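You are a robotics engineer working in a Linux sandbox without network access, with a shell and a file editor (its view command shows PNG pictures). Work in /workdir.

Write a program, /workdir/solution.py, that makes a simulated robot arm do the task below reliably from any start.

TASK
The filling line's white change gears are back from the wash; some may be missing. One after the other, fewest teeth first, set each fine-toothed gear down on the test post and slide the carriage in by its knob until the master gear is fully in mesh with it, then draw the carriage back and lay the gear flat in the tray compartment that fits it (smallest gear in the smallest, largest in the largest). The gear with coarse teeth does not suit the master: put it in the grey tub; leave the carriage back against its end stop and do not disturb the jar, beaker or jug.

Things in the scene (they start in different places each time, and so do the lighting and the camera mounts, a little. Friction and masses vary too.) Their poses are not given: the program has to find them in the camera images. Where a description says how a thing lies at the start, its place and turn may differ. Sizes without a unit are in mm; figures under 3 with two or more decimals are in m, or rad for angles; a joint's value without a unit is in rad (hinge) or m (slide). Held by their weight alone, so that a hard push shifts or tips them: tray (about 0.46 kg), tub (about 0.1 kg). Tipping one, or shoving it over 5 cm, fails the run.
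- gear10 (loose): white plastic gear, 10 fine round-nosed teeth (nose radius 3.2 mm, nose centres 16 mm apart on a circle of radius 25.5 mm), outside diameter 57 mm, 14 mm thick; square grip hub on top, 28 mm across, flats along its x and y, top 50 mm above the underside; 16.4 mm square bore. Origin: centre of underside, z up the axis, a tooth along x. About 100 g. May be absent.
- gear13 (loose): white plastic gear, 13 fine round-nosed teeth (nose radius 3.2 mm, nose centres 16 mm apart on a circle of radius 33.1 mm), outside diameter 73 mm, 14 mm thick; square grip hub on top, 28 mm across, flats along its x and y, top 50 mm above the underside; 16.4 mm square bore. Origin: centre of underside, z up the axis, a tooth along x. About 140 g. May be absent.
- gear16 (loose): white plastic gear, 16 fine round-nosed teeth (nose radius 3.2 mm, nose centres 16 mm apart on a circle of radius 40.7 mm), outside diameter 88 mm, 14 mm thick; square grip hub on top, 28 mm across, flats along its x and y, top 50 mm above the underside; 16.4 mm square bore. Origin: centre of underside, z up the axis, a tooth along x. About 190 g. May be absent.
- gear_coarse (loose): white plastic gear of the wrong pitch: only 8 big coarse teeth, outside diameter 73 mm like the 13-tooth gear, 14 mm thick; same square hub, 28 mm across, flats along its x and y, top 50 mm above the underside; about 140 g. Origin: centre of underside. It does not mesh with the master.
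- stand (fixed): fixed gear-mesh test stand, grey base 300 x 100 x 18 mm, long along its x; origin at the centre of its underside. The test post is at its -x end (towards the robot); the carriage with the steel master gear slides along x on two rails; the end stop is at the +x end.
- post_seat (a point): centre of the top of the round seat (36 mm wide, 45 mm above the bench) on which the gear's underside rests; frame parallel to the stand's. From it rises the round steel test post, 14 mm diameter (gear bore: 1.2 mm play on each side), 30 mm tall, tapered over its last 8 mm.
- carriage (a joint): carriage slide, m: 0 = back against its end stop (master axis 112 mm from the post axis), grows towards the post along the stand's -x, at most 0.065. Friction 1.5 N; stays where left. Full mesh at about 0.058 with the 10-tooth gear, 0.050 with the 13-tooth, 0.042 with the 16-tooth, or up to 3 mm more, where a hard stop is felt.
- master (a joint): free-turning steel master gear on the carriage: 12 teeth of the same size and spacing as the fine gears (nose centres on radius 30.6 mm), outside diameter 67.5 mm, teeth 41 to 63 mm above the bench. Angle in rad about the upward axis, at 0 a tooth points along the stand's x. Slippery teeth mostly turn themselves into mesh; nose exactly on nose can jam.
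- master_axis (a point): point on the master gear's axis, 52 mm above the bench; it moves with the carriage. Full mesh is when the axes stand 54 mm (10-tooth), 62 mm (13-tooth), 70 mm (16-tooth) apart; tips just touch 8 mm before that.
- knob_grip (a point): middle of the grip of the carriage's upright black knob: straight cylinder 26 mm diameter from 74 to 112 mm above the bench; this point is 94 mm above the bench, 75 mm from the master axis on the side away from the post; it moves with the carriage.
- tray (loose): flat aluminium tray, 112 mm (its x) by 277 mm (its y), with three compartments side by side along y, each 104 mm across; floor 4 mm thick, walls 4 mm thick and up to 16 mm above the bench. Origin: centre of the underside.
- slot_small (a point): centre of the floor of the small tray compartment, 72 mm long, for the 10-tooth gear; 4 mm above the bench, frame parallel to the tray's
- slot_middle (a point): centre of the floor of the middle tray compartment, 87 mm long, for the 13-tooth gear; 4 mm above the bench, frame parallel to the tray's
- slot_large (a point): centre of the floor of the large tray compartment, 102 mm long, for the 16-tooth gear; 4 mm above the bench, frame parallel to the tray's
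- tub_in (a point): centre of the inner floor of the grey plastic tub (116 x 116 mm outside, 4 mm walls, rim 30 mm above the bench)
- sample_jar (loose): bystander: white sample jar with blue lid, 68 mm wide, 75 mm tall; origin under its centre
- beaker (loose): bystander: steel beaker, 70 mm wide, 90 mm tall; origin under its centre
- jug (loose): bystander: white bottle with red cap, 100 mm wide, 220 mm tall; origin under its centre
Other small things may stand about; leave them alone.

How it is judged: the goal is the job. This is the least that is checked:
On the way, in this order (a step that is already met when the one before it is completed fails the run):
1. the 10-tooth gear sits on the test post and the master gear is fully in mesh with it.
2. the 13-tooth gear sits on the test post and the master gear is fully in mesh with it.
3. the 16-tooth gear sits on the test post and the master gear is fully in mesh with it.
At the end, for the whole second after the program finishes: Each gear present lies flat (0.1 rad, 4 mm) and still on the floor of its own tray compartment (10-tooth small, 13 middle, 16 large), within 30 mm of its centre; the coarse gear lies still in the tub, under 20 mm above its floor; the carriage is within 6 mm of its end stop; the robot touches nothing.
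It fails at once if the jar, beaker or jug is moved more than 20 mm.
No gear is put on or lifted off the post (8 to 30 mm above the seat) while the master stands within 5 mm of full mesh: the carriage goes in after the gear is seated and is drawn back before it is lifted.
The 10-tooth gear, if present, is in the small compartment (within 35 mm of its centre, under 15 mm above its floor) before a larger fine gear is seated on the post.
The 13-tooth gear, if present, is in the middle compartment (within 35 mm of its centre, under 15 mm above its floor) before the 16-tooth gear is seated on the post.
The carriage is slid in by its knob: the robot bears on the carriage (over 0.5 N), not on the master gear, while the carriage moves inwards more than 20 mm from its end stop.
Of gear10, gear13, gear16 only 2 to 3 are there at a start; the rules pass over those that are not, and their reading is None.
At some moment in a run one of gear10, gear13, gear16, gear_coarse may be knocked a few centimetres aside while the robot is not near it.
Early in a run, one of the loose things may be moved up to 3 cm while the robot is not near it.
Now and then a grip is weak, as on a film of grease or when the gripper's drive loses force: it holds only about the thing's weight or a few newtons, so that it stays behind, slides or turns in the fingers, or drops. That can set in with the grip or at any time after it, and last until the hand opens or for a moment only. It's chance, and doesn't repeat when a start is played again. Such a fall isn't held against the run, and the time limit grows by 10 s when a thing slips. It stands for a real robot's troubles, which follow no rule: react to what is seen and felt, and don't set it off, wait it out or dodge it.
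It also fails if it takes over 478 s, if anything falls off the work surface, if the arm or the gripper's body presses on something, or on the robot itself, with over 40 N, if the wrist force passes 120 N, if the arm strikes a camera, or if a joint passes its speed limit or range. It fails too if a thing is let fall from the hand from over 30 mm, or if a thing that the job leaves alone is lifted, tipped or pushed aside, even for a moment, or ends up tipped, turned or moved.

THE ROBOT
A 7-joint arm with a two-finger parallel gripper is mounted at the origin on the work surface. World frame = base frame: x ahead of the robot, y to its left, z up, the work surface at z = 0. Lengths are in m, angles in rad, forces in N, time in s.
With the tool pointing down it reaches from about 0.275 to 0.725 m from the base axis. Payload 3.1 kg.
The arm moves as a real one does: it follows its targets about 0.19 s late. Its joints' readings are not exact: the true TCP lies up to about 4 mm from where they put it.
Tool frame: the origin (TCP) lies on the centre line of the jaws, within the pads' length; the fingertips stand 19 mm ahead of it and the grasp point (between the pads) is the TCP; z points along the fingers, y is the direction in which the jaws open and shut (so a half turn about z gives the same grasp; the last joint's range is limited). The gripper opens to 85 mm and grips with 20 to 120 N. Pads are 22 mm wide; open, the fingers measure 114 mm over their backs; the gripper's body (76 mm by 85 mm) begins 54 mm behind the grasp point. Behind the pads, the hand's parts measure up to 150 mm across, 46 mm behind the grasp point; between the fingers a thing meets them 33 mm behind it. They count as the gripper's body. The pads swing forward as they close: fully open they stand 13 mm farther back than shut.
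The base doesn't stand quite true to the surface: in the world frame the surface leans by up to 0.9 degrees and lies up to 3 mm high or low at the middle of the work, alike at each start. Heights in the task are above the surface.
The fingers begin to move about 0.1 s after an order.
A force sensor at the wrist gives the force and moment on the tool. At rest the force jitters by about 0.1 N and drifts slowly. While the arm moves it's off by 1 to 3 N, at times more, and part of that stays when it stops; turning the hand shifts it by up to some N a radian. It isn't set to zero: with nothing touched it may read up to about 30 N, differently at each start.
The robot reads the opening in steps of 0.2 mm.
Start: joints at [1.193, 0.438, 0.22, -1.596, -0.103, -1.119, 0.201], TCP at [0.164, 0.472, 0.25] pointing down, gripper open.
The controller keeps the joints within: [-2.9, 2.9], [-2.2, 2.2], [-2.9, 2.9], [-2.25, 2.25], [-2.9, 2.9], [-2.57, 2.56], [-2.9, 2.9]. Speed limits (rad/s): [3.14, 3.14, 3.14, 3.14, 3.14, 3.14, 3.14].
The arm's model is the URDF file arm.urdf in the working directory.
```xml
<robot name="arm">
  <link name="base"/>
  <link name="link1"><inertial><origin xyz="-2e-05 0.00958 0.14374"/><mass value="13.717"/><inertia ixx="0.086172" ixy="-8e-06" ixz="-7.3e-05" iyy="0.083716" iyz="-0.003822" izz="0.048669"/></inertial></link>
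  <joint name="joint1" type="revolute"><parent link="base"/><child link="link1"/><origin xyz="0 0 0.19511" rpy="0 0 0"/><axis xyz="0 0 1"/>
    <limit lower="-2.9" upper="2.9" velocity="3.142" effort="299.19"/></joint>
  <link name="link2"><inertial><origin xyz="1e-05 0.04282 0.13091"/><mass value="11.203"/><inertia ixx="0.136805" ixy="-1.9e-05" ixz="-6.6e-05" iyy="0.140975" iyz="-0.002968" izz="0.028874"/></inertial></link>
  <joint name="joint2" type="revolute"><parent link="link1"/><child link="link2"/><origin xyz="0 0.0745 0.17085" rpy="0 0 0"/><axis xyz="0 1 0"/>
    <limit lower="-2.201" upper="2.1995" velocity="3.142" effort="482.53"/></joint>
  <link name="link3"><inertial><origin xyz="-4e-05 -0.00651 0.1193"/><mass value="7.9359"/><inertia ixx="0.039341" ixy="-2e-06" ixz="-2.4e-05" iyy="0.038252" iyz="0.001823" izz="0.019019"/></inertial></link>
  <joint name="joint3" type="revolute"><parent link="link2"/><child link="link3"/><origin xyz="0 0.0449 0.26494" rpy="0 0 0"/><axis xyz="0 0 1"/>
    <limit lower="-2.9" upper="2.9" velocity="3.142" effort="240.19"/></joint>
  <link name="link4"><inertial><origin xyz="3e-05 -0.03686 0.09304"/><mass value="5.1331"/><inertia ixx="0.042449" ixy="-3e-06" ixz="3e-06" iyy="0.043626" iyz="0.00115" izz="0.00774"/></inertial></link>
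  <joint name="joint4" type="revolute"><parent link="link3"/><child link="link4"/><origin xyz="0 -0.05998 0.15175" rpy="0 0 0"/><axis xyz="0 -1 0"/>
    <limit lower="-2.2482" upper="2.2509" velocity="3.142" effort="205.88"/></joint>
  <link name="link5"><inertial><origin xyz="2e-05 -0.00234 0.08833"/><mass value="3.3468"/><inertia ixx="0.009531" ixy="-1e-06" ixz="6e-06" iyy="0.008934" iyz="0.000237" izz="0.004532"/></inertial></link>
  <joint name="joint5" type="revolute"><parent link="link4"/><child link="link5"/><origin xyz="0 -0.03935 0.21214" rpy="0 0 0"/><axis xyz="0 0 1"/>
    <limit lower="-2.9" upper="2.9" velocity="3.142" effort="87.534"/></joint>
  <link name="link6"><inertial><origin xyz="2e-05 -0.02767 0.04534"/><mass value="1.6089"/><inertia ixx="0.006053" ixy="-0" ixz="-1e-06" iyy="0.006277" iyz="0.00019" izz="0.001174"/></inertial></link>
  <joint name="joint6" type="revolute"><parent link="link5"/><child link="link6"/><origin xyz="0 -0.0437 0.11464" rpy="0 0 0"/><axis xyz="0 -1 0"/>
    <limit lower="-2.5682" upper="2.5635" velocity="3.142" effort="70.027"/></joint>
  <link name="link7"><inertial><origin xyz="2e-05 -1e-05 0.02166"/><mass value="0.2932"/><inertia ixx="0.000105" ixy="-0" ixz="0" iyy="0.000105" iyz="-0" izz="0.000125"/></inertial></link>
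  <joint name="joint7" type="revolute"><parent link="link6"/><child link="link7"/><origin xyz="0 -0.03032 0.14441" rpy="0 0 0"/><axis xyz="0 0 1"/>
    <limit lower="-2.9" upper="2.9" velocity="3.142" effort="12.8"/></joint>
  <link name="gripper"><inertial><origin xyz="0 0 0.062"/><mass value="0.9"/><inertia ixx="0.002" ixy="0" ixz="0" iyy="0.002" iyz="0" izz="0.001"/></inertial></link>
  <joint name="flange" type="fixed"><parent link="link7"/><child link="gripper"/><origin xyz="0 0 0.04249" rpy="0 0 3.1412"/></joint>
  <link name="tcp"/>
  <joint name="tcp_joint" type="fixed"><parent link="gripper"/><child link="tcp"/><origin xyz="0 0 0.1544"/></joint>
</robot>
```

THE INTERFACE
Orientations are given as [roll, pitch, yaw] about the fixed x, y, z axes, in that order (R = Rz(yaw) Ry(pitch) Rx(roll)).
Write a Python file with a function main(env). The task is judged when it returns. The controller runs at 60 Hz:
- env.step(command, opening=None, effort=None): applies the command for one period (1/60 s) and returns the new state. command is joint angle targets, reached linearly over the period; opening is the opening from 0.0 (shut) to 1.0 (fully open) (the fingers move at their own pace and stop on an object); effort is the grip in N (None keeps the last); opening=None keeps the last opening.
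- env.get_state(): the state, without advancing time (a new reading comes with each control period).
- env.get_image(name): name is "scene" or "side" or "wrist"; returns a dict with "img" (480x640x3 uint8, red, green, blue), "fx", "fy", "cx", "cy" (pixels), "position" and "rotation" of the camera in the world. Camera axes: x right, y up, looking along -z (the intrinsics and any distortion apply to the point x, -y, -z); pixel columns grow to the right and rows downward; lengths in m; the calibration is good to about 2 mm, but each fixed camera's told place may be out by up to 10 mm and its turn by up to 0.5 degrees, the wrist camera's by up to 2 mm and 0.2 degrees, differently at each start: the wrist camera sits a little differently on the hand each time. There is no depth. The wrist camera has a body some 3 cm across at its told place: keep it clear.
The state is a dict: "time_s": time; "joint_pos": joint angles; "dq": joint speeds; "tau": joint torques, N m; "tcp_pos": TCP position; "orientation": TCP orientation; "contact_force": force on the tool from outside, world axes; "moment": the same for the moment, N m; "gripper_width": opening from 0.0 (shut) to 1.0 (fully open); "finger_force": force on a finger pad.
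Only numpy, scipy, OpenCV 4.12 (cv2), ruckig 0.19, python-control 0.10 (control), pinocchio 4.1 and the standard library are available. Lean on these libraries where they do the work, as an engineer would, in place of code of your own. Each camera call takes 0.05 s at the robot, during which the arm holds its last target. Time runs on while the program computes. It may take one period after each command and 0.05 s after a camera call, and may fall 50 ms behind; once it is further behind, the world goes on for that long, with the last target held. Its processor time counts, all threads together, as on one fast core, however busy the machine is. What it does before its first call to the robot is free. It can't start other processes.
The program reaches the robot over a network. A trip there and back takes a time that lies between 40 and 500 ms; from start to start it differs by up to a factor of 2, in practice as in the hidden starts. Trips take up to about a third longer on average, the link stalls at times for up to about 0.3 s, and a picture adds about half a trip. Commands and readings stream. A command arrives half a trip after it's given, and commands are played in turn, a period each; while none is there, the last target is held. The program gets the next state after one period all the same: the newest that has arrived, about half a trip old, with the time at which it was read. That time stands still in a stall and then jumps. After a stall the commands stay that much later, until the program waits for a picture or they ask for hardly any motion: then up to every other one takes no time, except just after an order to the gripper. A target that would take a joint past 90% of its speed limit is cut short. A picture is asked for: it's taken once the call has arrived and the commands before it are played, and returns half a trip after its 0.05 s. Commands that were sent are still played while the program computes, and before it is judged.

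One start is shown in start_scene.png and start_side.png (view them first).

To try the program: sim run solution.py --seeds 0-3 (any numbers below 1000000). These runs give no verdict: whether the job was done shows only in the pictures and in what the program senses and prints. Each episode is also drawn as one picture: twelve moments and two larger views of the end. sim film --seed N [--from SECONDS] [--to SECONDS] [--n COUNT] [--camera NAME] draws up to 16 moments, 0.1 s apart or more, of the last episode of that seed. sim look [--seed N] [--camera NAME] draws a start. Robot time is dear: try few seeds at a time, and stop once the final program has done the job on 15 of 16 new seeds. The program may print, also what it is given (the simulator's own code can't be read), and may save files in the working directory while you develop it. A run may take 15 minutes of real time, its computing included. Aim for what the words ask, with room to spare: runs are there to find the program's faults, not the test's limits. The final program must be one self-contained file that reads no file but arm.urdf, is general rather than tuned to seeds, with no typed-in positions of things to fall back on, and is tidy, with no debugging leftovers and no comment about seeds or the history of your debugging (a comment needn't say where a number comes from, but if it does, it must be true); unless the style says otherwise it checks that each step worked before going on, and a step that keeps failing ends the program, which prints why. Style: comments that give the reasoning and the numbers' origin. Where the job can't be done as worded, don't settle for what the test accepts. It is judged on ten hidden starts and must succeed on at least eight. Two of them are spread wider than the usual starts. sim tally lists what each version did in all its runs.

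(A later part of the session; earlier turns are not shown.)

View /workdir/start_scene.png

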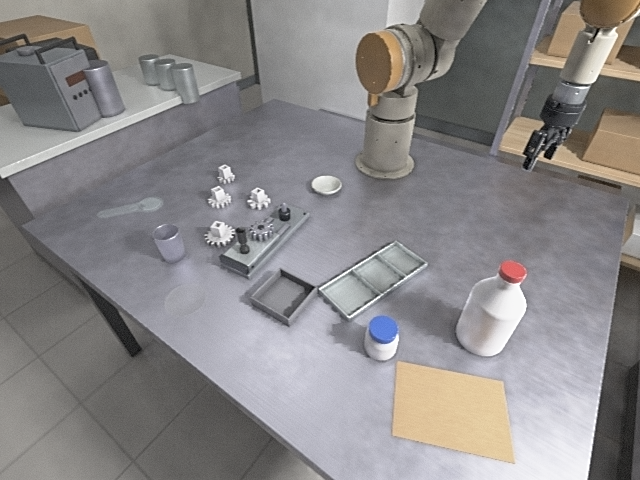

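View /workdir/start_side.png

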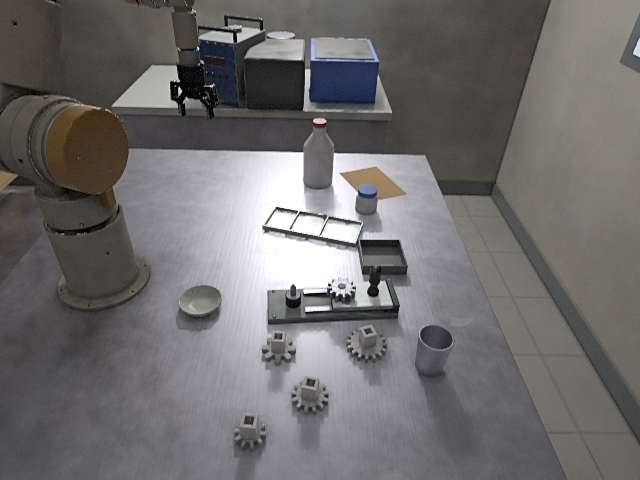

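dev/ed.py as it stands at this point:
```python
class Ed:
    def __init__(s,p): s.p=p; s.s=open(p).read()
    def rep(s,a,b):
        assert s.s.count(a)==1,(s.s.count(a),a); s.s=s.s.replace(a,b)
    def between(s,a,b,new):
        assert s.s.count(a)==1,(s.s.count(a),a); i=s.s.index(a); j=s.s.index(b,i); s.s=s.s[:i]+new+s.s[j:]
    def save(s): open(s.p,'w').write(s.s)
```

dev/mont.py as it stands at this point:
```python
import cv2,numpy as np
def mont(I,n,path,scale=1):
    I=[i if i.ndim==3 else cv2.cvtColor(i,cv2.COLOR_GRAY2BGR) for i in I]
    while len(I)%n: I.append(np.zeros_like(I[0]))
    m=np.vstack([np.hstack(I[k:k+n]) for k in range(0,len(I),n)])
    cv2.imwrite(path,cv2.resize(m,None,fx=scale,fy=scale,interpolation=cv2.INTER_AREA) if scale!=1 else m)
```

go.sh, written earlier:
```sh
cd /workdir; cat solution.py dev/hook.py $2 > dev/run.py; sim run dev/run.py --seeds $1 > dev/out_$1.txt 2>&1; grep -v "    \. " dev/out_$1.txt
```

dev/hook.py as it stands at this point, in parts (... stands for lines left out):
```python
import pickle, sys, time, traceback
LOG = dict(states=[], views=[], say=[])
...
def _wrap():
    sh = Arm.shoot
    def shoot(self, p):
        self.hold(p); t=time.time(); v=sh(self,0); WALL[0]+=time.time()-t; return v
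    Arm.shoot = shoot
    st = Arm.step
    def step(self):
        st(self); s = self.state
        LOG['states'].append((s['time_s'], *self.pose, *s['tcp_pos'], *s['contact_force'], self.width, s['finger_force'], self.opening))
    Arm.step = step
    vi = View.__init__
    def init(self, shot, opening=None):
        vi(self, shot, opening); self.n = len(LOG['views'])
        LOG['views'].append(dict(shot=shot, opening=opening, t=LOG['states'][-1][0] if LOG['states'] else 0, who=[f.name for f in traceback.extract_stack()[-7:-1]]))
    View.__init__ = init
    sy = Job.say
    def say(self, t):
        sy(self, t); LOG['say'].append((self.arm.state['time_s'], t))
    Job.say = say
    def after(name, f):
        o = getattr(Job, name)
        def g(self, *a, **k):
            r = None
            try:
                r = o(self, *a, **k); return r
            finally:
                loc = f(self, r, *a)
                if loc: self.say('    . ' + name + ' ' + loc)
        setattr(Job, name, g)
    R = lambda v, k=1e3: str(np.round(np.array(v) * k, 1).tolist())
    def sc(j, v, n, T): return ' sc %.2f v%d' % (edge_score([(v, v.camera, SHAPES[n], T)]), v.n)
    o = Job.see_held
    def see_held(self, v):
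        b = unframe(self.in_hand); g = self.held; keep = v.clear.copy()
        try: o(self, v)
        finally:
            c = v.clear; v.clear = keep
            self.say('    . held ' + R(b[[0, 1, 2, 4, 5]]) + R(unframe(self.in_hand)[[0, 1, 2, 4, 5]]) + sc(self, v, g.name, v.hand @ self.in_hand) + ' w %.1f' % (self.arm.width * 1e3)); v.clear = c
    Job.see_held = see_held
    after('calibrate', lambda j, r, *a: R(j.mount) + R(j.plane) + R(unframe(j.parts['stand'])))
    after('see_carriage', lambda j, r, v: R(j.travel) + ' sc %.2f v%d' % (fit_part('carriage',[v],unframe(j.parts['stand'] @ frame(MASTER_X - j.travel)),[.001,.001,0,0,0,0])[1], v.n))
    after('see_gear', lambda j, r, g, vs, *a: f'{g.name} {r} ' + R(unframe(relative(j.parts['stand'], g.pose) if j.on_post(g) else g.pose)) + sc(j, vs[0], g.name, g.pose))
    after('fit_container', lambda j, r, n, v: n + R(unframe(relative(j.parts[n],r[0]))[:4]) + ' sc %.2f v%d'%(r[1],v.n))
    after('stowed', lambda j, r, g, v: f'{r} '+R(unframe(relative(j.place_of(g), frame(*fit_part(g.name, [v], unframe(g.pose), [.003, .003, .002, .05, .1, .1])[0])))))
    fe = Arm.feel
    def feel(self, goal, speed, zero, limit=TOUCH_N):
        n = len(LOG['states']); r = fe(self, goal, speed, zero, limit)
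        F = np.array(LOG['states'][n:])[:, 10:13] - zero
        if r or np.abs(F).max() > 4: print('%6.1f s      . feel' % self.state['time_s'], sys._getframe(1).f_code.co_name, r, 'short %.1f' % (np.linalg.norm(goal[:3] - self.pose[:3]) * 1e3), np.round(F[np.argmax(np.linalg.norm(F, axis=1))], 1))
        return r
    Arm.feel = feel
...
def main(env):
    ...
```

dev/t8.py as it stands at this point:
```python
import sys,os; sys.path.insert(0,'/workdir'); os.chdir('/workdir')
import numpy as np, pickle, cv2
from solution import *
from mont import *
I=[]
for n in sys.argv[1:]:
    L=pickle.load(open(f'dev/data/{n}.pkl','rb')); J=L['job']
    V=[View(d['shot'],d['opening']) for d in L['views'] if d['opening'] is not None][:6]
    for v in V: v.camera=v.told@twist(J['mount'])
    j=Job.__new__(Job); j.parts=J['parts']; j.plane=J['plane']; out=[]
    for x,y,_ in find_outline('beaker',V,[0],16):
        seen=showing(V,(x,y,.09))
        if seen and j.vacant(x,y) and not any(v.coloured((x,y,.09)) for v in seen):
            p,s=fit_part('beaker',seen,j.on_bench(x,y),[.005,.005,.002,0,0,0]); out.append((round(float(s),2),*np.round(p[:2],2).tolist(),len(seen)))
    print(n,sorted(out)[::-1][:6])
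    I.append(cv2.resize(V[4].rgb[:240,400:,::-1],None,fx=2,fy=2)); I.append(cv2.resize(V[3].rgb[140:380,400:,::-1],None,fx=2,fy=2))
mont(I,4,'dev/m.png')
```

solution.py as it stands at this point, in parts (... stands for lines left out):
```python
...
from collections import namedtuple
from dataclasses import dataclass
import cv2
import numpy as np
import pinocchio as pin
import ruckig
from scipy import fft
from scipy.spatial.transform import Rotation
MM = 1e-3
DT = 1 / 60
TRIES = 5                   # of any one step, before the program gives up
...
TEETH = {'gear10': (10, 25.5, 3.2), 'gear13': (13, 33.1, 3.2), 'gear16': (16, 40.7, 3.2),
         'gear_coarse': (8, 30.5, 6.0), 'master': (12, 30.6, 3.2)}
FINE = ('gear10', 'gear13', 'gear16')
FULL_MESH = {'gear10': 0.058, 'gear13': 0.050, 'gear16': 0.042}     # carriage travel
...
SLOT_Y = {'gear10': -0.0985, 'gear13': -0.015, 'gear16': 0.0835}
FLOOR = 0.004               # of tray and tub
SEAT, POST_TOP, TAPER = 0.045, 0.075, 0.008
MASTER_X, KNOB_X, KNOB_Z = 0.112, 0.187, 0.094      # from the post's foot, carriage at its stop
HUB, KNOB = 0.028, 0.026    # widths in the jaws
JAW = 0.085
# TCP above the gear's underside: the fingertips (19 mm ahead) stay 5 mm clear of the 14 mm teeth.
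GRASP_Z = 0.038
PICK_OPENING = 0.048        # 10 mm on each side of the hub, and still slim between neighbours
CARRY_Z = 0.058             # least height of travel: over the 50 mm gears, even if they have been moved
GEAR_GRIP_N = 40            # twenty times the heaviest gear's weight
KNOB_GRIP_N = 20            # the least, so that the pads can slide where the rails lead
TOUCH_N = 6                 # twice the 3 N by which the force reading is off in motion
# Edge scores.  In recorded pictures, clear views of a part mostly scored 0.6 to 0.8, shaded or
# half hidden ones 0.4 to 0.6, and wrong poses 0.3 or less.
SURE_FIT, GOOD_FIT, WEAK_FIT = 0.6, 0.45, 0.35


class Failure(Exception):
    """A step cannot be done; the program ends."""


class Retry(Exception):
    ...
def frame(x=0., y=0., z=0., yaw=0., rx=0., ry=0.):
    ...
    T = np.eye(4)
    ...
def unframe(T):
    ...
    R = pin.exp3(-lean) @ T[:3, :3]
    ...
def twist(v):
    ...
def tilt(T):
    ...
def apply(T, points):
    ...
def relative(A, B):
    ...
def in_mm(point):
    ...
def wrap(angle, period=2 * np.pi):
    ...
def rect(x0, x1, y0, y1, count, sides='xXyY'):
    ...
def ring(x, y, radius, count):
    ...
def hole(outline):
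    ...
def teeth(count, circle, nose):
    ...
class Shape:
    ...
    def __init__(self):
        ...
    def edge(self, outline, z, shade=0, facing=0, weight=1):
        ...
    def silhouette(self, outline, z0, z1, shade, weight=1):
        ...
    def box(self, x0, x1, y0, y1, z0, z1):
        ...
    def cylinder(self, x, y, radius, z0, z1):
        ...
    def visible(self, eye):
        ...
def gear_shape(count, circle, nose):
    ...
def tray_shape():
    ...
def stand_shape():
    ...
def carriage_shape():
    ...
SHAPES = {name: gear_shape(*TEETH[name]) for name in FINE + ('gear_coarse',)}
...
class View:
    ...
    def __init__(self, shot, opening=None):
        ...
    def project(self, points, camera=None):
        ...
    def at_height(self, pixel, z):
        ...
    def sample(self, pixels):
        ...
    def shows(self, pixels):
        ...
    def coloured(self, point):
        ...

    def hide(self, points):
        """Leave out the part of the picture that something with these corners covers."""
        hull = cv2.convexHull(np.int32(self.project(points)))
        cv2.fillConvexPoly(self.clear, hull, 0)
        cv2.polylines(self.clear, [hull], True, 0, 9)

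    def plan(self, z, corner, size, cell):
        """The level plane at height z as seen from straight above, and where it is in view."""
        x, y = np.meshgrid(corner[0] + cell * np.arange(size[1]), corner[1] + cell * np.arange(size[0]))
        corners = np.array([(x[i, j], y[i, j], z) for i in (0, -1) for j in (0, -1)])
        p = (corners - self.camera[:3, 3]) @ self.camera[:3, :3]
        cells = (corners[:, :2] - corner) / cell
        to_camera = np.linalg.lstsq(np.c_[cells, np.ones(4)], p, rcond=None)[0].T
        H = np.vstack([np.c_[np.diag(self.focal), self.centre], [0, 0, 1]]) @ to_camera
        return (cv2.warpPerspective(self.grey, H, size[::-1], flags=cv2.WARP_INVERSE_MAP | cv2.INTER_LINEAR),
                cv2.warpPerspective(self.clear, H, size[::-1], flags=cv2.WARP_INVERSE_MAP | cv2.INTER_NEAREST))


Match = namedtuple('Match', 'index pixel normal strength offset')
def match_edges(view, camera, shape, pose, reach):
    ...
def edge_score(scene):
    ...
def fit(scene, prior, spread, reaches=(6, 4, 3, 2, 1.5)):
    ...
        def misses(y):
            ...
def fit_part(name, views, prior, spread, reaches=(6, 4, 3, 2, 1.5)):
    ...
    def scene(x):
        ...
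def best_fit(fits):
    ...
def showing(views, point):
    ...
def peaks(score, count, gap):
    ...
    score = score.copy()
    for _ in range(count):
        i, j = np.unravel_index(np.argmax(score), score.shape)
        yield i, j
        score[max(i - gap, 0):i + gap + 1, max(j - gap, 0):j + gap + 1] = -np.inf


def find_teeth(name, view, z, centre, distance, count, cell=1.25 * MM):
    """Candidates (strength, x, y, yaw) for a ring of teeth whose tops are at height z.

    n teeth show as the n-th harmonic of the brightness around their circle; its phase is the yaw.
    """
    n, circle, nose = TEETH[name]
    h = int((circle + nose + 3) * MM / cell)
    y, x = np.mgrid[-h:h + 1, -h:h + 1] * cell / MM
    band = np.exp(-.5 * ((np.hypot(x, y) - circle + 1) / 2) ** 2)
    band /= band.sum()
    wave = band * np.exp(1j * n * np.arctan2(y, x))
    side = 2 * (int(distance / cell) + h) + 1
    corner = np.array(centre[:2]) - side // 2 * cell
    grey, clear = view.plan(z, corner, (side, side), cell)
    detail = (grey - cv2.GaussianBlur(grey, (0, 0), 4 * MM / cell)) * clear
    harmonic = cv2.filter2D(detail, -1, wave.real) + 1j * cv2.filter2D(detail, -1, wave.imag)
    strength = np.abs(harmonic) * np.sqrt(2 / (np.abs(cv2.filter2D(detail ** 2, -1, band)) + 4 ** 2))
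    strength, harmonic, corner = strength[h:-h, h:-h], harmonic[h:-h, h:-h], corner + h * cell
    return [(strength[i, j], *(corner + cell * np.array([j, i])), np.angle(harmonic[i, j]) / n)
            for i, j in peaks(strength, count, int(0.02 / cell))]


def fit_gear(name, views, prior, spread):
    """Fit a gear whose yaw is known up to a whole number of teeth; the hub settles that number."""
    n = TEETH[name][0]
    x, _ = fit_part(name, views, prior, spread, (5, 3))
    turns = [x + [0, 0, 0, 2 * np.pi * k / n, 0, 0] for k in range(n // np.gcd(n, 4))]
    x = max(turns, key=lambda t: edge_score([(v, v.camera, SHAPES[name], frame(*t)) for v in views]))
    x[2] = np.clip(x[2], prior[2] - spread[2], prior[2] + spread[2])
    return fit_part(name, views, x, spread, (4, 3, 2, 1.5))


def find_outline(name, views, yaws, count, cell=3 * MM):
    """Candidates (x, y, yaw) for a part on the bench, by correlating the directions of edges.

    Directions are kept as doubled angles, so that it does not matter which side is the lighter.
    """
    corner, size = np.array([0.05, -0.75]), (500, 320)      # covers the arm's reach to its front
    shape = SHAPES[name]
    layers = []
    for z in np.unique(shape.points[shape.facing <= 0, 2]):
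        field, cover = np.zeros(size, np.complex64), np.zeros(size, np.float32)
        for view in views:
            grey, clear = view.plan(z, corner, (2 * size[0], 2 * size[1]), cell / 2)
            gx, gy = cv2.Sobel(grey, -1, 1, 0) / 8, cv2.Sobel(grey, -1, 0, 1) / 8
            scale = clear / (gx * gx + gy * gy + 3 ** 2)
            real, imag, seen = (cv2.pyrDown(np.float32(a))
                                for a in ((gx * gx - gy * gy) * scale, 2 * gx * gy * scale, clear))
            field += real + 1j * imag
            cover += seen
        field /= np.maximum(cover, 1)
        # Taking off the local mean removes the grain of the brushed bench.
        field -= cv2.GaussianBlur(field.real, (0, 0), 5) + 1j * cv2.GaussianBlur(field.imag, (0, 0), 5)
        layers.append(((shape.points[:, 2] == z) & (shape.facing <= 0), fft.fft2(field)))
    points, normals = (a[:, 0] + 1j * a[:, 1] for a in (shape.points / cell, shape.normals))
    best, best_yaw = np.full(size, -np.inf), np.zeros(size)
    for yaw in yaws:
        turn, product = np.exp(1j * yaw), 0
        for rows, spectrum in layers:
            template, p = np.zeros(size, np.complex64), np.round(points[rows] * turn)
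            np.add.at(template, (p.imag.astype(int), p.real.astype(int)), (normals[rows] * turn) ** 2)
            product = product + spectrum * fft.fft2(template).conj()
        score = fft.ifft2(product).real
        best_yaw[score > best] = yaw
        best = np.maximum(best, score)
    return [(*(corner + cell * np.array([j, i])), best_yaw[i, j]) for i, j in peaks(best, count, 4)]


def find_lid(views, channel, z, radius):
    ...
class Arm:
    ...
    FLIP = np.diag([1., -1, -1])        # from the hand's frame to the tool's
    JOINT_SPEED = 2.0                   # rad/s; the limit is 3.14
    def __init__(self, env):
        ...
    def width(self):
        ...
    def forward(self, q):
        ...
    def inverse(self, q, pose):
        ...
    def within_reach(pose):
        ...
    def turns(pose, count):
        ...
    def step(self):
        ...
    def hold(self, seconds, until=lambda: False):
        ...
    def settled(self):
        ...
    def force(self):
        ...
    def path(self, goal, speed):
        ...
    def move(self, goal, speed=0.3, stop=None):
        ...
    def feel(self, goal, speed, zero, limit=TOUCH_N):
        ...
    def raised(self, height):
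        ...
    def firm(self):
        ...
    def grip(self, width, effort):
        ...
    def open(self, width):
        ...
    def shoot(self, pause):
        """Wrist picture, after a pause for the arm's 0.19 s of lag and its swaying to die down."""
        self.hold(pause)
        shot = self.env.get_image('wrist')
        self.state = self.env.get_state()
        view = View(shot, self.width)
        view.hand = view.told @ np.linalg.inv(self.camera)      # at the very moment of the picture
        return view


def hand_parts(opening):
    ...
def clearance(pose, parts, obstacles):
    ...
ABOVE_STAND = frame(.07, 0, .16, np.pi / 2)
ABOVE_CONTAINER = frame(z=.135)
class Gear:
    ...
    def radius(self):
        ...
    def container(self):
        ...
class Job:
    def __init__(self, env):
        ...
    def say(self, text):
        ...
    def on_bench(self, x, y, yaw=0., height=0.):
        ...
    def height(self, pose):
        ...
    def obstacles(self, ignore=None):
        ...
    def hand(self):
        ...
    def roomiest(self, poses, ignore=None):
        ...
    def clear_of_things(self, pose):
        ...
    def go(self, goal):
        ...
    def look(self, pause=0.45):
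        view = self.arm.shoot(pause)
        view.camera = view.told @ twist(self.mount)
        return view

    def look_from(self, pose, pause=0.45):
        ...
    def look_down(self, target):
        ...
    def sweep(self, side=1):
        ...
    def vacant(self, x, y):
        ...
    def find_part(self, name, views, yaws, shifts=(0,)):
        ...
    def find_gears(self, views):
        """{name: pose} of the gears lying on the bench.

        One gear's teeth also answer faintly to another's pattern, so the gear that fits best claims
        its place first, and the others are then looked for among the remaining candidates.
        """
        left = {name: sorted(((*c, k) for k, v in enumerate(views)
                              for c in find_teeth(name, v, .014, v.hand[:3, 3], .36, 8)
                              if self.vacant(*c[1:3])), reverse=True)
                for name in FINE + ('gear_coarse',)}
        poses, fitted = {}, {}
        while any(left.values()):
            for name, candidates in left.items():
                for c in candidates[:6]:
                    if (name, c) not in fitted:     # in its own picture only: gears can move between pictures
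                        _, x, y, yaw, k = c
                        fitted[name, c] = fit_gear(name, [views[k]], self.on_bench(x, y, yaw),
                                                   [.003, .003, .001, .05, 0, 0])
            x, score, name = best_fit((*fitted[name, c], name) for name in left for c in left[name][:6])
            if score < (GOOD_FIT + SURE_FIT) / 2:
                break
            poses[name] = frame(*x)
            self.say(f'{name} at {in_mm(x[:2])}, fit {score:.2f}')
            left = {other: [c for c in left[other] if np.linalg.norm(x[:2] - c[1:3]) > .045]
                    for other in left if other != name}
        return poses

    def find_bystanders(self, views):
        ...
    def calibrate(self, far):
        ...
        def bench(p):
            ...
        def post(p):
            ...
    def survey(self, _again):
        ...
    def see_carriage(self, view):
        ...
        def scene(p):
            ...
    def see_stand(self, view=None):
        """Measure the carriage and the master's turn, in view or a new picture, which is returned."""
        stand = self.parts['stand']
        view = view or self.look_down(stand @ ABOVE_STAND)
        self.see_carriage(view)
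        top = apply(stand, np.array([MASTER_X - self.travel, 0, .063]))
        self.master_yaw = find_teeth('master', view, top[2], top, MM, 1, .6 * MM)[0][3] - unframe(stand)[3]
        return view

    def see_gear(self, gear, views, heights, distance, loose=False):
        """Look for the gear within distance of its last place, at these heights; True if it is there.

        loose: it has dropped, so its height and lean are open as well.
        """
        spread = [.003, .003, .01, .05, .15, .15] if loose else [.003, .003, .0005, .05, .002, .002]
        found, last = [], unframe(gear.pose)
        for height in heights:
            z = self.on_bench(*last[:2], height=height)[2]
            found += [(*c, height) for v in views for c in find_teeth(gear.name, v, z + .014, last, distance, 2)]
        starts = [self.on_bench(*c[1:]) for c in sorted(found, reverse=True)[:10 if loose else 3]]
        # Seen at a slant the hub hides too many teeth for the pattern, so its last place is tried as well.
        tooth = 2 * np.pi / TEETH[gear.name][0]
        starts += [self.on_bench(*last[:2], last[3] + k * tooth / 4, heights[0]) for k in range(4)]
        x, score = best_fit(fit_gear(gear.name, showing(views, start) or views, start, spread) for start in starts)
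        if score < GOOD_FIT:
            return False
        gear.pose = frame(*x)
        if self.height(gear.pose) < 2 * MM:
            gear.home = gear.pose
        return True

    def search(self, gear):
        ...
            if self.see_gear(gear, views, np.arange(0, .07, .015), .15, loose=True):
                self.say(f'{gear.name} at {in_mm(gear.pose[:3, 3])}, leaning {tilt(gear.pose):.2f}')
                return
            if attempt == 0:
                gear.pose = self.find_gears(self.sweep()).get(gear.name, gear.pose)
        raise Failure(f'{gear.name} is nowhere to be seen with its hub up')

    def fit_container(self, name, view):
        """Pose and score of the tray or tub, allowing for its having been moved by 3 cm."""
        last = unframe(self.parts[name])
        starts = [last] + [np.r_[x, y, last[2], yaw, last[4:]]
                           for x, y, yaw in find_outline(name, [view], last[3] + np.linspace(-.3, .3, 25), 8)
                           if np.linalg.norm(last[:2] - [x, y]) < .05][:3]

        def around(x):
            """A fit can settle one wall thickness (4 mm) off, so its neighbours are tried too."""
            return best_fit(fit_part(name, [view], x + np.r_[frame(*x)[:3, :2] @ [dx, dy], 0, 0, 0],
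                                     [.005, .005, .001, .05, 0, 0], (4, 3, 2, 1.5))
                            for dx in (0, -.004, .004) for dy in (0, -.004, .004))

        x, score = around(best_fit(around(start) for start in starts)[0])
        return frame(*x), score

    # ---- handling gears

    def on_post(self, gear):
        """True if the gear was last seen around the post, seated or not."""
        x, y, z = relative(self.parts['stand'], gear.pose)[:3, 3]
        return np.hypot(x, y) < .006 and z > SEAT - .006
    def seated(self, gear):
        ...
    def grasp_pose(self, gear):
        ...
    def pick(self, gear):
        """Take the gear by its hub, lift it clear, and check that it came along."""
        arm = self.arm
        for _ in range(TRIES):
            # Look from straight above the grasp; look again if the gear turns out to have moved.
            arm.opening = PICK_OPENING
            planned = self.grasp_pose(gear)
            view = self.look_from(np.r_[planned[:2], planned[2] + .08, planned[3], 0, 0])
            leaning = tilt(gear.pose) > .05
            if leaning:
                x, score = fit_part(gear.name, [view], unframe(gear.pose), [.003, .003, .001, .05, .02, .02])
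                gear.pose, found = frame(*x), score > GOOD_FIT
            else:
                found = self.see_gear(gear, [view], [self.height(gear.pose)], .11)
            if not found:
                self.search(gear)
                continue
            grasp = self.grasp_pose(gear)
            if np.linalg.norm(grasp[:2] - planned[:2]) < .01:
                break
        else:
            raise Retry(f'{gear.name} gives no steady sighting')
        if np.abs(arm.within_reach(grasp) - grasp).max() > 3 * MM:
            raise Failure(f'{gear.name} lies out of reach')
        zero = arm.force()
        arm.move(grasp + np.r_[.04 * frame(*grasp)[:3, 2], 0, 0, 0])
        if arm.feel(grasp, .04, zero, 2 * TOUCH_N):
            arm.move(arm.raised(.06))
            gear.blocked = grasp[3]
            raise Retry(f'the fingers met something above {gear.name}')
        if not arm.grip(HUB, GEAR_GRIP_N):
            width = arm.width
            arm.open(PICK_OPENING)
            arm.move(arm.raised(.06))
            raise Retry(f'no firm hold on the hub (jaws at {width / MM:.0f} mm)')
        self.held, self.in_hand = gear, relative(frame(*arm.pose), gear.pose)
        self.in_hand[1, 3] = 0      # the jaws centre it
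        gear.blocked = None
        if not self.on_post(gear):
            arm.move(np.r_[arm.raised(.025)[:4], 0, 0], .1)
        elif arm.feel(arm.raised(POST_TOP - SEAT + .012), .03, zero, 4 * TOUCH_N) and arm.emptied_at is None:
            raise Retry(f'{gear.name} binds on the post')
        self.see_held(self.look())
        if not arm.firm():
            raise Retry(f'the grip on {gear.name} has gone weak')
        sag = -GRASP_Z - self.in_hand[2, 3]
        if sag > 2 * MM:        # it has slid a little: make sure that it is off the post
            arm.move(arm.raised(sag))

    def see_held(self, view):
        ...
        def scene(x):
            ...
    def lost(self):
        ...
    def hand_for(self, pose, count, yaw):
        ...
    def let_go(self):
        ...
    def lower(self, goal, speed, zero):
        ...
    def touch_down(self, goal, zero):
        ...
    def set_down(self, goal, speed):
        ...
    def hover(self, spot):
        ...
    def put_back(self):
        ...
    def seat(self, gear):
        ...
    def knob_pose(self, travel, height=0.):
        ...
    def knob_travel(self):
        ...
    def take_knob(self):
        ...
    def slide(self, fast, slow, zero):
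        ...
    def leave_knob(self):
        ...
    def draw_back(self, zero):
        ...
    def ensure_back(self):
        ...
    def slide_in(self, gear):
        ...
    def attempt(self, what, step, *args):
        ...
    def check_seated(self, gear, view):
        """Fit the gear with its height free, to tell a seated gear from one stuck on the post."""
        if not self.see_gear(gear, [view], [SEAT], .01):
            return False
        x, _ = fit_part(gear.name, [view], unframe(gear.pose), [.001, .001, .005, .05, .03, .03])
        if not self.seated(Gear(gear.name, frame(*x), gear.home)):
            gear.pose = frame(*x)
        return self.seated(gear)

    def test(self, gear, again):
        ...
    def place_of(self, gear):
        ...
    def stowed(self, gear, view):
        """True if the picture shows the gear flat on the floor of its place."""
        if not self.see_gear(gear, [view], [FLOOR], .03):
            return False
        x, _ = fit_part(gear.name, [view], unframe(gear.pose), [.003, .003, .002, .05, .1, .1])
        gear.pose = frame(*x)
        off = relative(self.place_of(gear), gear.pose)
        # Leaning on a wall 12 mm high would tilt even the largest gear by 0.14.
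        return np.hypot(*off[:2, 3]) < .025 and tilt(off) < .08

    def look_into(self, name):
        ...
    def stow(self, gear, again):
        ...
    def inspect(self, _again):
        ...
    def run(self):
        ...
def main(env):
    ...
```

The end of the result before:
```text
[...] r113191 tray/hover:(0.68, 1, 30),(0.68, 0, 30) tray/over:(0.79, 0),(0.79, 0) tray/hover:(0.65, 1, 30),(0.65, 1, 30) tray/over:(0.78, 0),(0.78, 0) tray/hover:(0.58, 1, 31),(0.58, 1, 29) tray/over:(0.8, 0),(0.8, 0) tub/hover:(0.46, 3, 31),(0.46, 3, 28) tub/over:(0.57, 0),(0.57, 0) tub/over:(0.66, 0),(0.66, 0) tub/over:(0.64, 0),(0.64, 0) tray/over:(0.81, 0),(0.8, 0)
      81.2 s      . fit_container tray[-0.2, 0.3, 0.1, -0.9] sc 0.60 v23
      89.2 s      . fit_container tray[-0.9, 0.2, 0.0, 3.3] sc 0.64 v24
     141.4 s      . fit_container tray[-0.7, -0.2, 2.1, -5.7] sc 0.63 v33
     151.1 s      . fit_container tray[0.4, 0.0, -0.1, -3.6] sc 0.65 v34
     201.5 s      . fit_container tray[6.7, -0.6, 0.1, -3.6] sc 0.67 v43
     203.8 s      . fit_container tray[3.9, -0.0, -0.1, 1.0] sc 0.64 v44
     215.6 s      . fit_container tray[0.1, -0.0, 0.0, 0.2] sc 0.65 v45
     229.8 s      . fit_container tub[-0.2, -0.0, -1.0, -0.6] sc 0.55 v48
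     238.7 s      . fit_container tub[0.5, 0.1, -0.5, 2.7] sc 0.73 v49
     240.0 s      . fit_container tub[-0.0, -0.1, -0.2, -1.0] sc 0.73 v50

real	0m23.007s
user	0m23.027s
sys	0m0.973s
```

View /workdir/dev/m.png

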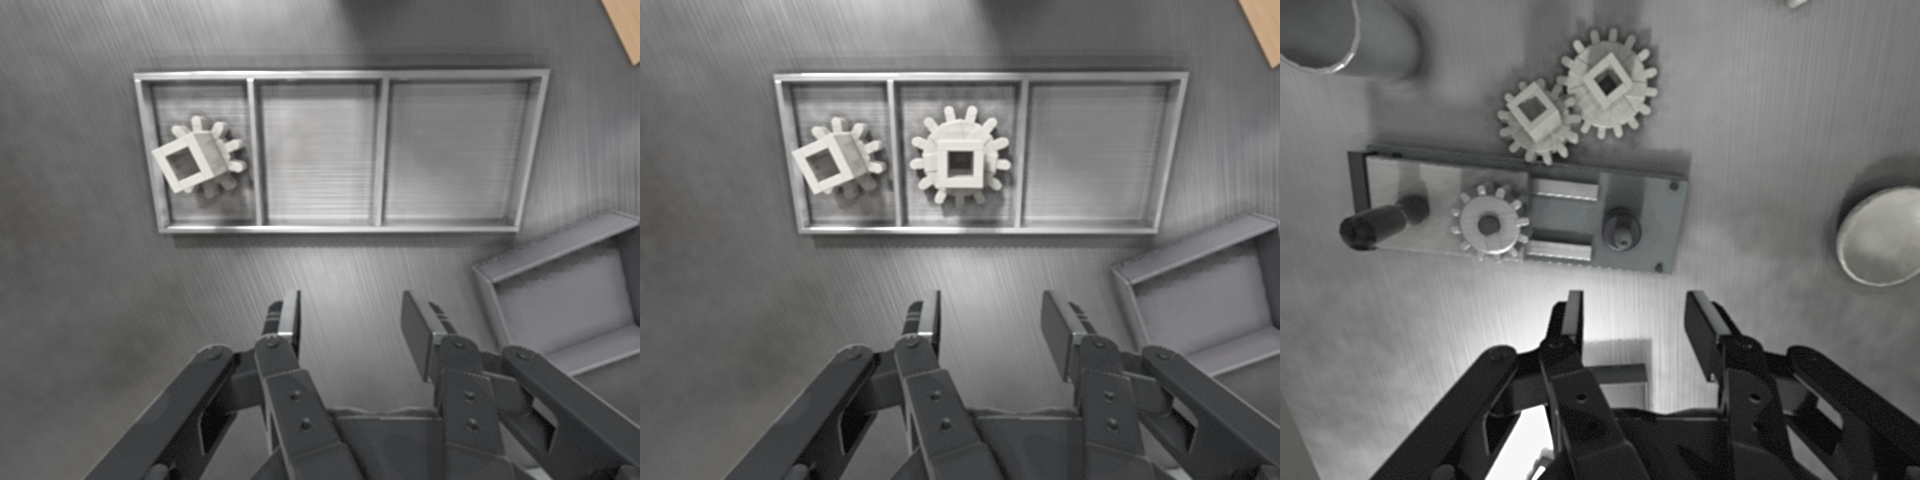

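```bash
cd /workdir; python - <<'E'
import sys; sys.path.insert(0,'dev')
from ed import *
e=Ed('solution.py')
e.rep('''        x, score = around(best_fit(around(start) for start in starts)[0])
        return frame(*x), score
''','''        x, score = around(best_fit(around(start) for start in starts)[0])
        unmoved, unmoved_score = fit_part(name, [view], last, [.002, .002, .001, .02, 0, 0], (3, 2, 1.5))
        return (frame(*unmoved), unmoved_score) if unmoved_score > score - .03 else (frame(*x), score)
''')
# planes of any lean
e.between("    def plan(self, z","        H = np.vstack",'''    def plan(self, plane, corner, size, cell):
        """The xy plane of the pose plane, seen square on from corner onwards, and where it is in view."""
        to_camera = relative(self.camera, plane)[:3] @ [[cell, 0, corner[0]], [0, cell, corner[1]], [0, 0, 0], [0, 0, 1]]
''')
e.rep("view.plan(z, corner, (2 *","view.plan(frame(z=z), corner, (2 *")
e.between("def find_teeth(","    n, circle, nose = TEETH[name]",'''def find_teeth(name, view, plane, distance, count, cell=1.25 * MM):
    """Candidates (strength, x, y, yaw) for a ring of teeth whose tops lie in the xy plane of the
    pose plane, within distance of its origin.  They are given in that pose's frame.

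    n teeth show as the n-th harmonic of the brightness around their circle; its phase is the yaw.
    """
''')
e.rep("np.array(centre[:2]) - side // 2 * cell","np.full(2, -(side // 2) * cell)")
e.rep("view.plan(z, corner, (side","view.plan(plane, corner, (side")
e.rep("def fit_gear(name",'''def find_gear(name, view, base, distance, count):
    """Candidates (strength, *the six numbers of frame()) for a gear lying in the xy plane of base."""
    return [(strength, *unframe(base @ frame(x, y, 0, yaw)))
            for strength, x, y, yaw in find_teeth(name, view, base @ frame(z=.014), distance, count)]


def fit_gear(name''')
e.between("        left = {name: sorted(((*c, k)","        poses, fitted = {}, {}",'''        bases = [frame(*self.on_bench(*view.hand[:2, 3])) for view in views]
        left = {name: sorted(((*c, k) for k, view in enumerate(views) for c in find_gear(name, view, bases[k], .36, 8)
                              if self.vacant(*c[1:3])), reverse=True)
                for name in FINE + ('gear_coarse',)}
''')
e.between("                        _, x, y, yaw, k = c","            x, score, name = best_fit",'''                        fitted[name, c] = fit_gear(name, [views[c[7]]], np.array(c[1:7]), [.003, .003, .001, .05, 0, 0])
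''')
e.between("        top = apply(stand, np.array([MASTER_X - self.travel","        return view",'''        tops = stand @ frame(MASTER_X - self.travel, 0, .063)
        self.master_yaw = find_teeth('master', view, tops, MM, 1, .6 * MM)[0][3]
''')
e.between("    def see_gear(self","    def fit_container",'''    def place_gear(self, gear, fits):
        """Take the best of these fits as the gear's pose, if it is good enough; True if so."""
        x, score = best_fit(fits)
        if score < GOOD_FIT:
            return False
        gear.pose = frame(*x)
        if self.height(gear.pose) < 2 * MM and tilt(gear.pose) < LEANING:
            gear.home = gear.pose
        return True

    def see_gear(self, gear, view, height, distance):
        """True if the gear lies level at this height, within distance of its last place."""
        x, y, _, yaw = unframe(gear.pose)[:4]
        last = self.on_bench(x, y, yaw, height)
        starts = [np.array(c[1:]) for c in find_gear(gear.name, view, frame(*last), distance, 3)]
        # Seen at a slant the hub hides too many teeth for the pattern, so its last place is tried as well.
        starts += [last + [0, 0, 0, k / 4 * 2 * np.pi / TEETH[gear.name][0], 0, 0] for k in range(4)]
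        return self.place_gear(gear, [fit_gear(gear.name, [view], start, [.003, .003, .0005, .05, .002, .002])
                                      for start in starts])

    def see_fallen(self, gear, views):
        """True if the gear is found within 15 cm of its last place, on top of or leaning on anything."""
        x, y = gear.pose[:2, 3]
        spots = [c for height in np.arange(0, .07, .015) for view in views
                 for c in find_gear(gear.name, view, frame(*self.on_bench(x, y, 0, height)), .15, 2)]
        others = [other.pose[:2, 3] for other in self.gears.values() if other is not gear]
        places = []
        for c in sorted(spots, reverse=True):
            known = any(np.hypot(*(p - c[1:3])) < .02 for p in places + others)
            if not known and len(places) < 4:
                places.append(np.array(c[1:3]))
        # The right lean and height are those at which all the pictures put the teeth in one place.
        leans = [(0, 0)] + [(a * np.cos(b), a * np.sin(b)) for a in (.2, .4) for b in np.arange(8) * np.pi / 4]
        found = []
        for place in places:
            for lean in leans:
                for height in np.arange(0, .07, .008):
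                    base = frame(*self.on_bench(*place, 0, height)[:4], *lean)
                    strength, *pose = find_teeth(gear.name, views, base @ frame(z=.014), .02, 1)[0]
                    found.append((strength, *unframe(base @ frame(*pose[:2], 0, pose[2]))))
        return self.place_gear(gear, [fit_gear(gear.name, views, np.array(c[1:]), [.004, .004, .006, .05, .1, .1])
                                      for c in sorted(found, reverse=True)[:10]])

    def search(self, gear):
        """Find a gear that is not where it should be: first nearby, then on the whole bench."""
        self.say(f'searching for {gear.name}')
        for attempt in range(2):
            x, y = gear.pose[:2, 3]
            views = [self.look_from(self.clear_of_things(np.array([x, y, .2, np.arctan2(y, x) + turn, 0, 0])))
                     for turn in (-1.4, 0, 1.4)]
            if self.see_fallen(gear, views):
                self.say(f'{gear.name} at {in_mm(gear.pose[:3, 3])}, leaning {tilt(gear.pose):.2f} rad')
                return
            if attempt == 0:
                gear.pose = self.find_gears(self.sweep()).get(gear.name, gear.pose)
        raise Failure(f'{gear.name} is nowhere to be seen with its hub up')

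''')
# harmonic summed over views
e.rep("def find_teeth(name, view, plane,","def find_teeth(name, views, plane,")
e.between("    grey, clear = view.plan(plane, corner, (side","    strength, harmonic, corner =",'''    plans = [view.plan(plane, corner, (side, side), cell) for view in views]
    detail = np.mean([(grey - cv2.GaussianBlur(grey, (0, 0), 4 * MM / cell)) * clear for grey, clear in plans], 0)
    harmonic = cv2.filter2D(detail, -1, wave.real) + 1j * cv2.filter2D(detail, -1, wave.imag)
    strength = np.abs(harmonic) * np.sqrt(2 / (np.abs(cv2.filter2D(detail ** 2, -1, band)) + 4 ** 2))
''')
e.rep("def find_gear(name, view, base","def find_gear(name, views, base")
e.rep("find_teeth(name, view, base @","find_teeth(name, views, base @")
e.rep("find_gear(name, view, bases[k]","find_gear(name, [view], bases[k]")
e.rep("find_teeth('master', view,","find_teeth('master', [view],")
e.rep("find_gear(gear.name, view, frame(*last)","find_gear(gear.name, [view], frame(*last)")
e.rep("find_gear(gear.name, view, frame(*self.on_bench(x, y, 0","find_gear(gear.name, [view], frame(*self.on_bench(x, y, 0")
e.between("        found = []\n        for place in places:","        return self.place_gear(gear, [fit_gear(gear.name, views",'''        bases = [frame(*self.on_bench(*place, 0, height)[:4], *lean)
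                 for place in places for lean in leans for height in np.arange(0, .07, .008)]
        found = [find_gear(gear.name, views, base, .02, 1)[0] for base in bases]
''')
e.rep("self.see_gear(gear, [view], [self.height(gear.pose)], .11)","self.see_gear(gear, view, self.height(gear.pose), .11)")
e.rep("self.see_gear(gear, [view], [SEAT], .01)","self.see_gear(gear, view, SEAT, .01)")
e.rep("self.see_gear(gear, [view], [FLOOR], .03)","self.see_gear(gear, view, FLOOR, .03)")
e.between("            leaning = tilt(gear.pose) > .05","            else:\n                found = self.see_gear",'''            if tilt(gear.pose) > LEANING:
                spread = [.003, .003, .001, .05, .02, .02]
                found = self.place_gear(gear, [fit_part(gear.name, [view], unframe(gear.pose), spread)])
''')
e.rep("TOUCH_N = 6 ","LEANING = 0.05              # rad; gears that lie flat measure up to half of this\nTOUCH_N = 6 ")
e.save()
e=Ed('dev/hook.py')
e.rep("lambda j, r, g, vs, *a: f'{g.name} {r} '","lambda j, r, g, v, *a: f'{g.name} {r} '"); e.rep("sc(j, vs[0], g.name","sc(j, v, g.name"); e.save()
E
cd dev; cat > t10.py <<'E'
import sys,os,time; sys.path.insert(0,'/workdir')
import numpy as np, pickle, cv2
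from solution import *
from mont import *
cv2.setNumThreads(1); I=[]
for n,names in [('r109294',['gear13','gear13']),('r111167',['gear10','gear13','gear_coarse']),('r109955',['gear16','gear_coarse'])]:
    L=pickle.load(open(f'data/{n}.pkl','rb')); J=L['job']
    D=[d for d in L['views'] if 'search' in d['who'] and 'sweep' not in d['who']]
    for k,name in enumerate(names):
        V=[View(d['shot'],d['opening']) for d in D[3*k:3*k+3]]
        for v in V: v.camera=v.told@twist(J['mount'])
        j=Job.__new__(Job); j.plane=J['plane']; j.gears={}; h=V[0].told@np.linalg.inv(J['camera']); g=Gear(name,frame(*h[:2,3]),None)
        t=time.process_time(); r=j.see_fallen(g,V)
        print(n,name,r,np.round(unframe(g.pose),3),'%.2f'%edge_score([(v,v.camera,SHAPES[name],g.pose) for v in V]),'%.1fs'%(time.process_time()-t))
        if n=='r109294' and k==0:
            for v in V:
                im=cv2.resize(v.rgb[...,::-1],None,fx=3,fy=3,interpolation=cv2.INTER_CUBIC); sh=SHAPES[name]
                for u in v.project(apply(g.pose,sh.points[sh.visible(relative(g.pose,v.camera)[:3,3])])): cv2.circle(im,tuple(np.int32(u*3+1)),2,(0,0,255),-1)
                c=np.clip(np.int32(v.project(g.pose[:3,3])*3),250,[1670,1190]); I.append(im[c[1]-250:c[1]+250,c[0]-250:c[0]+250])
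mont(I,3,'m.png')
E
OMP_NUM_THREADS=1 python t10.py
```

View /workdir/dev/m.png

```text
r109294 gear13 True [ 0.583 -0.211  0.005  2.176  0.27  -0.045] 0.69 3.5s
r109294 gear13 True [ 0.583 -0.211  0.005  2.175  0.271 -0.046] 0.67 3.3s
r111167 gear10 True [ 0.373  0.385  0.006  1.02   0.011 -0.003] 0.71 2.9s
r111167 gear13 True [ 5.050e-01 -1.970e-01 -2.000e-03 -2.691e+00  1.400e-02  1.000e-03] 0.76 3.3s
r111167 gear_coarse True [ 0.517 -0.074 -0.001  0.981  0.021  0.004] 0.69 2.8s
r109955 gear16 True [ 0.496 -0.199 -0.003  0.023  0.006 -0.001] 0.72 3.5s
r109955 gear_coarse True [ 0.572 -0.096 -0.002 -0.091  0.01  -0.006] 0.73 2.9s
```

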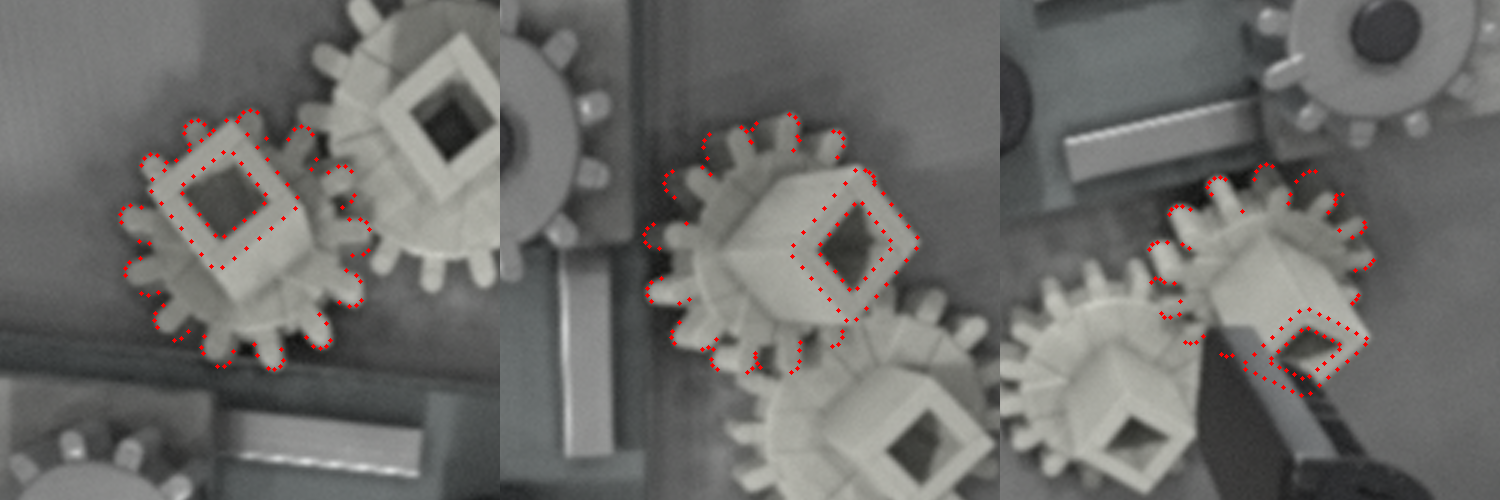

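```bash
cd /workdir; python - <<'E'
import sys; sys.path.insert(0,'dev')
from ed import *
e=Ed('solution.py')
e.rep("SURE_FIT, GOOD_FIT, WEAK_FIT = 0.6, 0.45, 0.35","SURE_FIT = 0.52             # asked of a gear that is found by searching\nGOOD_FIT, WEAK_FIT = 0.45, 0.35")
e.rep("(GOOD_FIT + SURE_FIT) / 2","SURE_FIT")
e.rep("def place_gear(self, gear, fits):","def place_gear(self, gear, fits, enough=GOOD_FIT):")
e.rep("        if score < GOOD_FIT:\n            return False\n        gear.pose = frame(*x)\n        if self.height","        if score < enough:\n            return False\n        gear.pose = frame(*x)\n        if self.height")
e.rep("reverse=True)[:10]])","reverse=True)[:10]], SURE_FIT)")
e.rep("""        to_camera = relative(self.camera, plane)[:3] @ [[cell, 0, corner[0]], [0, cell, corner[1]], [0, 0, 0], [0, 0, 1]]
""","""        to_plane = [[cell, 0, corner[0]], [0, cell, corner[1]], [0, 0, 0], [0, 0, 1]]
        to_camera = relative(self.camera, plane)[:3] @ to_plane
""")
e.save()
E
grep -n SURE_FIT solution.py; awk 'length>120{print NR": "length}' solution.py; bash dev/go.sh 11-13 dev/inj.py | grep -v " at \[.*fit"
```

```text
48:SURE_FIT = 0.52             # asked of a gear that is found by searching
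842:            if score < SURE_FIT:
989:                                      for c in sorted(found, reverse=True)[:10]], SURE_FIT)
seed 11: stopped at 339.27 s: the program stopped with an error, or used up its computing time (339.27 s, 25.12 s of it while the program computed)
  peaks (forces smoothed over 0.04 s; joint_speed as a share of its limit): {'wrist_N': 48.52, 'joint_speed': 0.58}
  printed:
       >>> DROP [ 0.516 -0.114  0.126]
      48.0 s  testing gear10: gear10 slipped out of the hand
      60.9 s  gear10: carriage at 60.6 mm by the hand, 61.1 mm by eye, full mesh from 58 mm, stop felt
       >>> DROP [0.457 0.37  0.1  ]
      84.1 s  searching for gear10
      91.3 s  gear10 at [458, 388, 4] mm, leaning 0.02 rad
      91.3 s  stowing gear10: gear10 slipped out of the hand
       >>> DROP [ 0.559 -0.268  0.107]
     109.3 s  testing gear13: gear13 slipped in the hand
     129.4 s  gear13: carriage at 53.6 mm by the hand, 53.4 mm by eye, full mesh from 50 mm, stop felt
     158.8 s  gear13 is in the tray
       >>> DROP [ 0.526 -0.226  0.121]
     175.0 s  searching for gear16
     183.0 s  gear16 at [507, -143, 39] mm, leaning 0.27 rad
     183.0 s  testing gear16: gear16 slipped out of the hand
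     199.5 s  testing gear16: gear16 slipped in the hand
     208.0 s  searching for gear16
     216.0 s  gear16 at [516, -115, 42] mm, leaning 0.01 rad
     251.6 s  gear16: carriage at 45.7 mm by the hand, 45.7 mm by eye, full mesh from 42 mm, stop felt
     284.8 s  gear16 is in the tray
       >>> DROP [ 0.361 -0.323  0.072]
     299.6 s  searching for gear_coarse
     308.4 s  gear_coarse at [382, -306, -4] mm, leaning 0.02 rad
     308.4 s  stowing gear_coarse: gear_coarse slipped out of the hand
     334.8 s  gear_coarse is in the tub
      File "/workdir/dev/run.py", line 1508, in main
        _main(F)
        ~~~~~^^^
      File "/workdir/dev/run.py", line 1480, in main
        pickle.dump(LOG, open(f'dev/data/{name}.pkl', 'wb')); print('log', name)
        ~~~~~~~~~~~^^^^^^^^^^^^^^^^^^^^^^^^^^^^^^^^^^^^^^^^^
    OSError: [Errno 27] File too large
    
     339.0 s  done
    wall 569 img 70 lag 0.8500000000000001
seed 12: stopped at 330.88 s: the program stopped with an error, or used up its computing time (330.88 s, 21.98 s of it while the program computed)
  peaks (forces smoothed over 0.04 s; joint_speed as a share of its limit): {'wrist_N': 31.4, 'joint_speed': 0.6}
  printed:
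       >>> DROP [ 0.507 -0.02   0.126]
      47.8 s  testing gear10: gear10 slipped in the hand
       >>> DROP [ 0.508 -0.021  0.111]
      62.9 s  gear10: carriage at 60.2 mm by the hand, 60.6 mm by eye, full mesh from 58 mm, stop felt
      92.7 s  gear10 is in the tray
       >>> DROP [ 0.567 -0.24   0.104]
     108.7 s  searching for gear13
     116.4 s  gear13 at [537, -164, -2] mm, leaning 0.01 rad
     116.4 s  testing gear13: gear13 slipped out of the hand
     154.4 s  gear13: carriage at 53.2 mm by the hand, 53.8 mm by eye, full mesh from 50 mm, stop felt
     183.6 s  gear13 is in the tray
       >>> DROP [ 0.661 -0.256  0.077]
     197.3 s  searching for gear16
     205.4 s  gear16 at [676, -281, -3] mm, leaning 0.01 rad
     205.4 s  testing gear16: gear16 slipped out of the hand
     243.2 s  gear16: carriage at 45.1 mm by the hand, 45.3 mm by eye, full mesh from 42 mm, stop felt
     275.8 s  gear16 is in the tray
       >>> DROP [ 0.511 -0.42   0.155]
     292.5 s  searching for gear_coarse
     301.0 s  gear_coarse at [477, -460, -4] mm, leaning 0.02 rad
     301.0 s  stowing gear_coarse: gear_coarse slipped out of the hand
     326.8 s  gear_coarse is in the tub
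      File "/workdir/dev/run.py", line 1508, in main
        _main(F)
        ~~~~~^^^
      File "/workdir/dev/run.py", line 1480, in main
        pickle.dump(LOG, open(f'dev/data/{name}.pkl', 'wb')); print('log', name)
        ~~~~~~~~~~~^^^^^^^^^^^^^^^^^^^^^^^^^^^^^^^^^^^^^^^^^
    OSError: [Errno 27] File too large
    
     330.7 s  done
    wall 537 img 60 lag 0.775
seed 13: stopped at 406.13 s: the program stopped with an error, or used up its computing time (406.13 s, 27.32 s of it while the program computed)
  peaks (forces smoothed over 0.04 s; joint_speed as a share of its limit): {'wrist_N': 31.87, 'joint_speed': 0.6}
  printed:
    Traceback (most recent call last):
      File "/workdir/dev/run.py", line 1508, in main
        _main(F)
        ~~~~~^^^
      File "/workdir/dev/run.py", line 1480, in main
        pickle.dump(LOG, open(f'dev/data/{name}.pkl', 'wb')); print('log', name)
        ~~~~~~~~~~~^^^^^^^^^^^^^^^^^^^^^^^^^^^^^^^^^^^^^^^^^
    OSError: [Errno 27] File too large
       >>> DROP [0.455 0.054 0.129]
      52.3 s  testing gear10: gear10 slipped out of the hand
      66.2 s  gear10: carriage at 60.5 mm by the hand, 59.6 mm by eye, full mesh from 58 mm, stop felt
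       >>> DROP [0.366 0.336 0.102]
      91.8 s  searching for gear10
     100.0 s  gear10 at [355, 310, 5] mm, leaning 0.01 rad
     100.0 s  stowing gear10: gear10 slipped out of the hand
     123.4 s  gear10 is in the tray
       >>> DROP [ 0.318 -0.359  0.094]
     139.2 s  searching for gear13
     147.9 s  gear13 at [314, -330, -2] mm, leaning 0.01 rad
     147.9 s  testing gear13: gear13 slipped out of the hand
     189.8 s  gear13: carriage at 53.7 mm by the hand, 52.9 mm by eye, full mesh from 50 mm, stop felt
     221.6 s  gear13 is in the tray
       >>> DROP [ 0.41  -0.157  0.107]
     236.5 s  searching for gear16
     244.5 s  gear16 at [452, 24, 42] mm, leaning 0.26 rad
     244.5 s  testing gear16: gear16 slipped out of the hand
     260.5 s  testing gear16: gear16 slipped in the hand
     269.7 s  searching for gear16
     278.0 s  gear16 at [454, 53, 45] mm, leaning 0.01 rad
     315.4 s  gear16: carriage at 45.4 mm by the hand, 44.8 mm by eye, full mesh from 42 mm, stop felt
     350.5 s  gear16 is in the tray
       >>> DROP [ 0.639 -0.305  0.156]
     367.3 s  searching for gear_coarse
     405.9 s  stopped: gear_coarse is nowhere to be seen with its hub up
    wall 653 img 88 lag 0.925
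seed 11 drawn, picture: /workdir/pics/film_33_11.png
seed 12 drawn, picture: /workdir/pics/film_33_12.png
seed 13 drawn, picture: /workdir/pics/film_33_13.png
3 run
```

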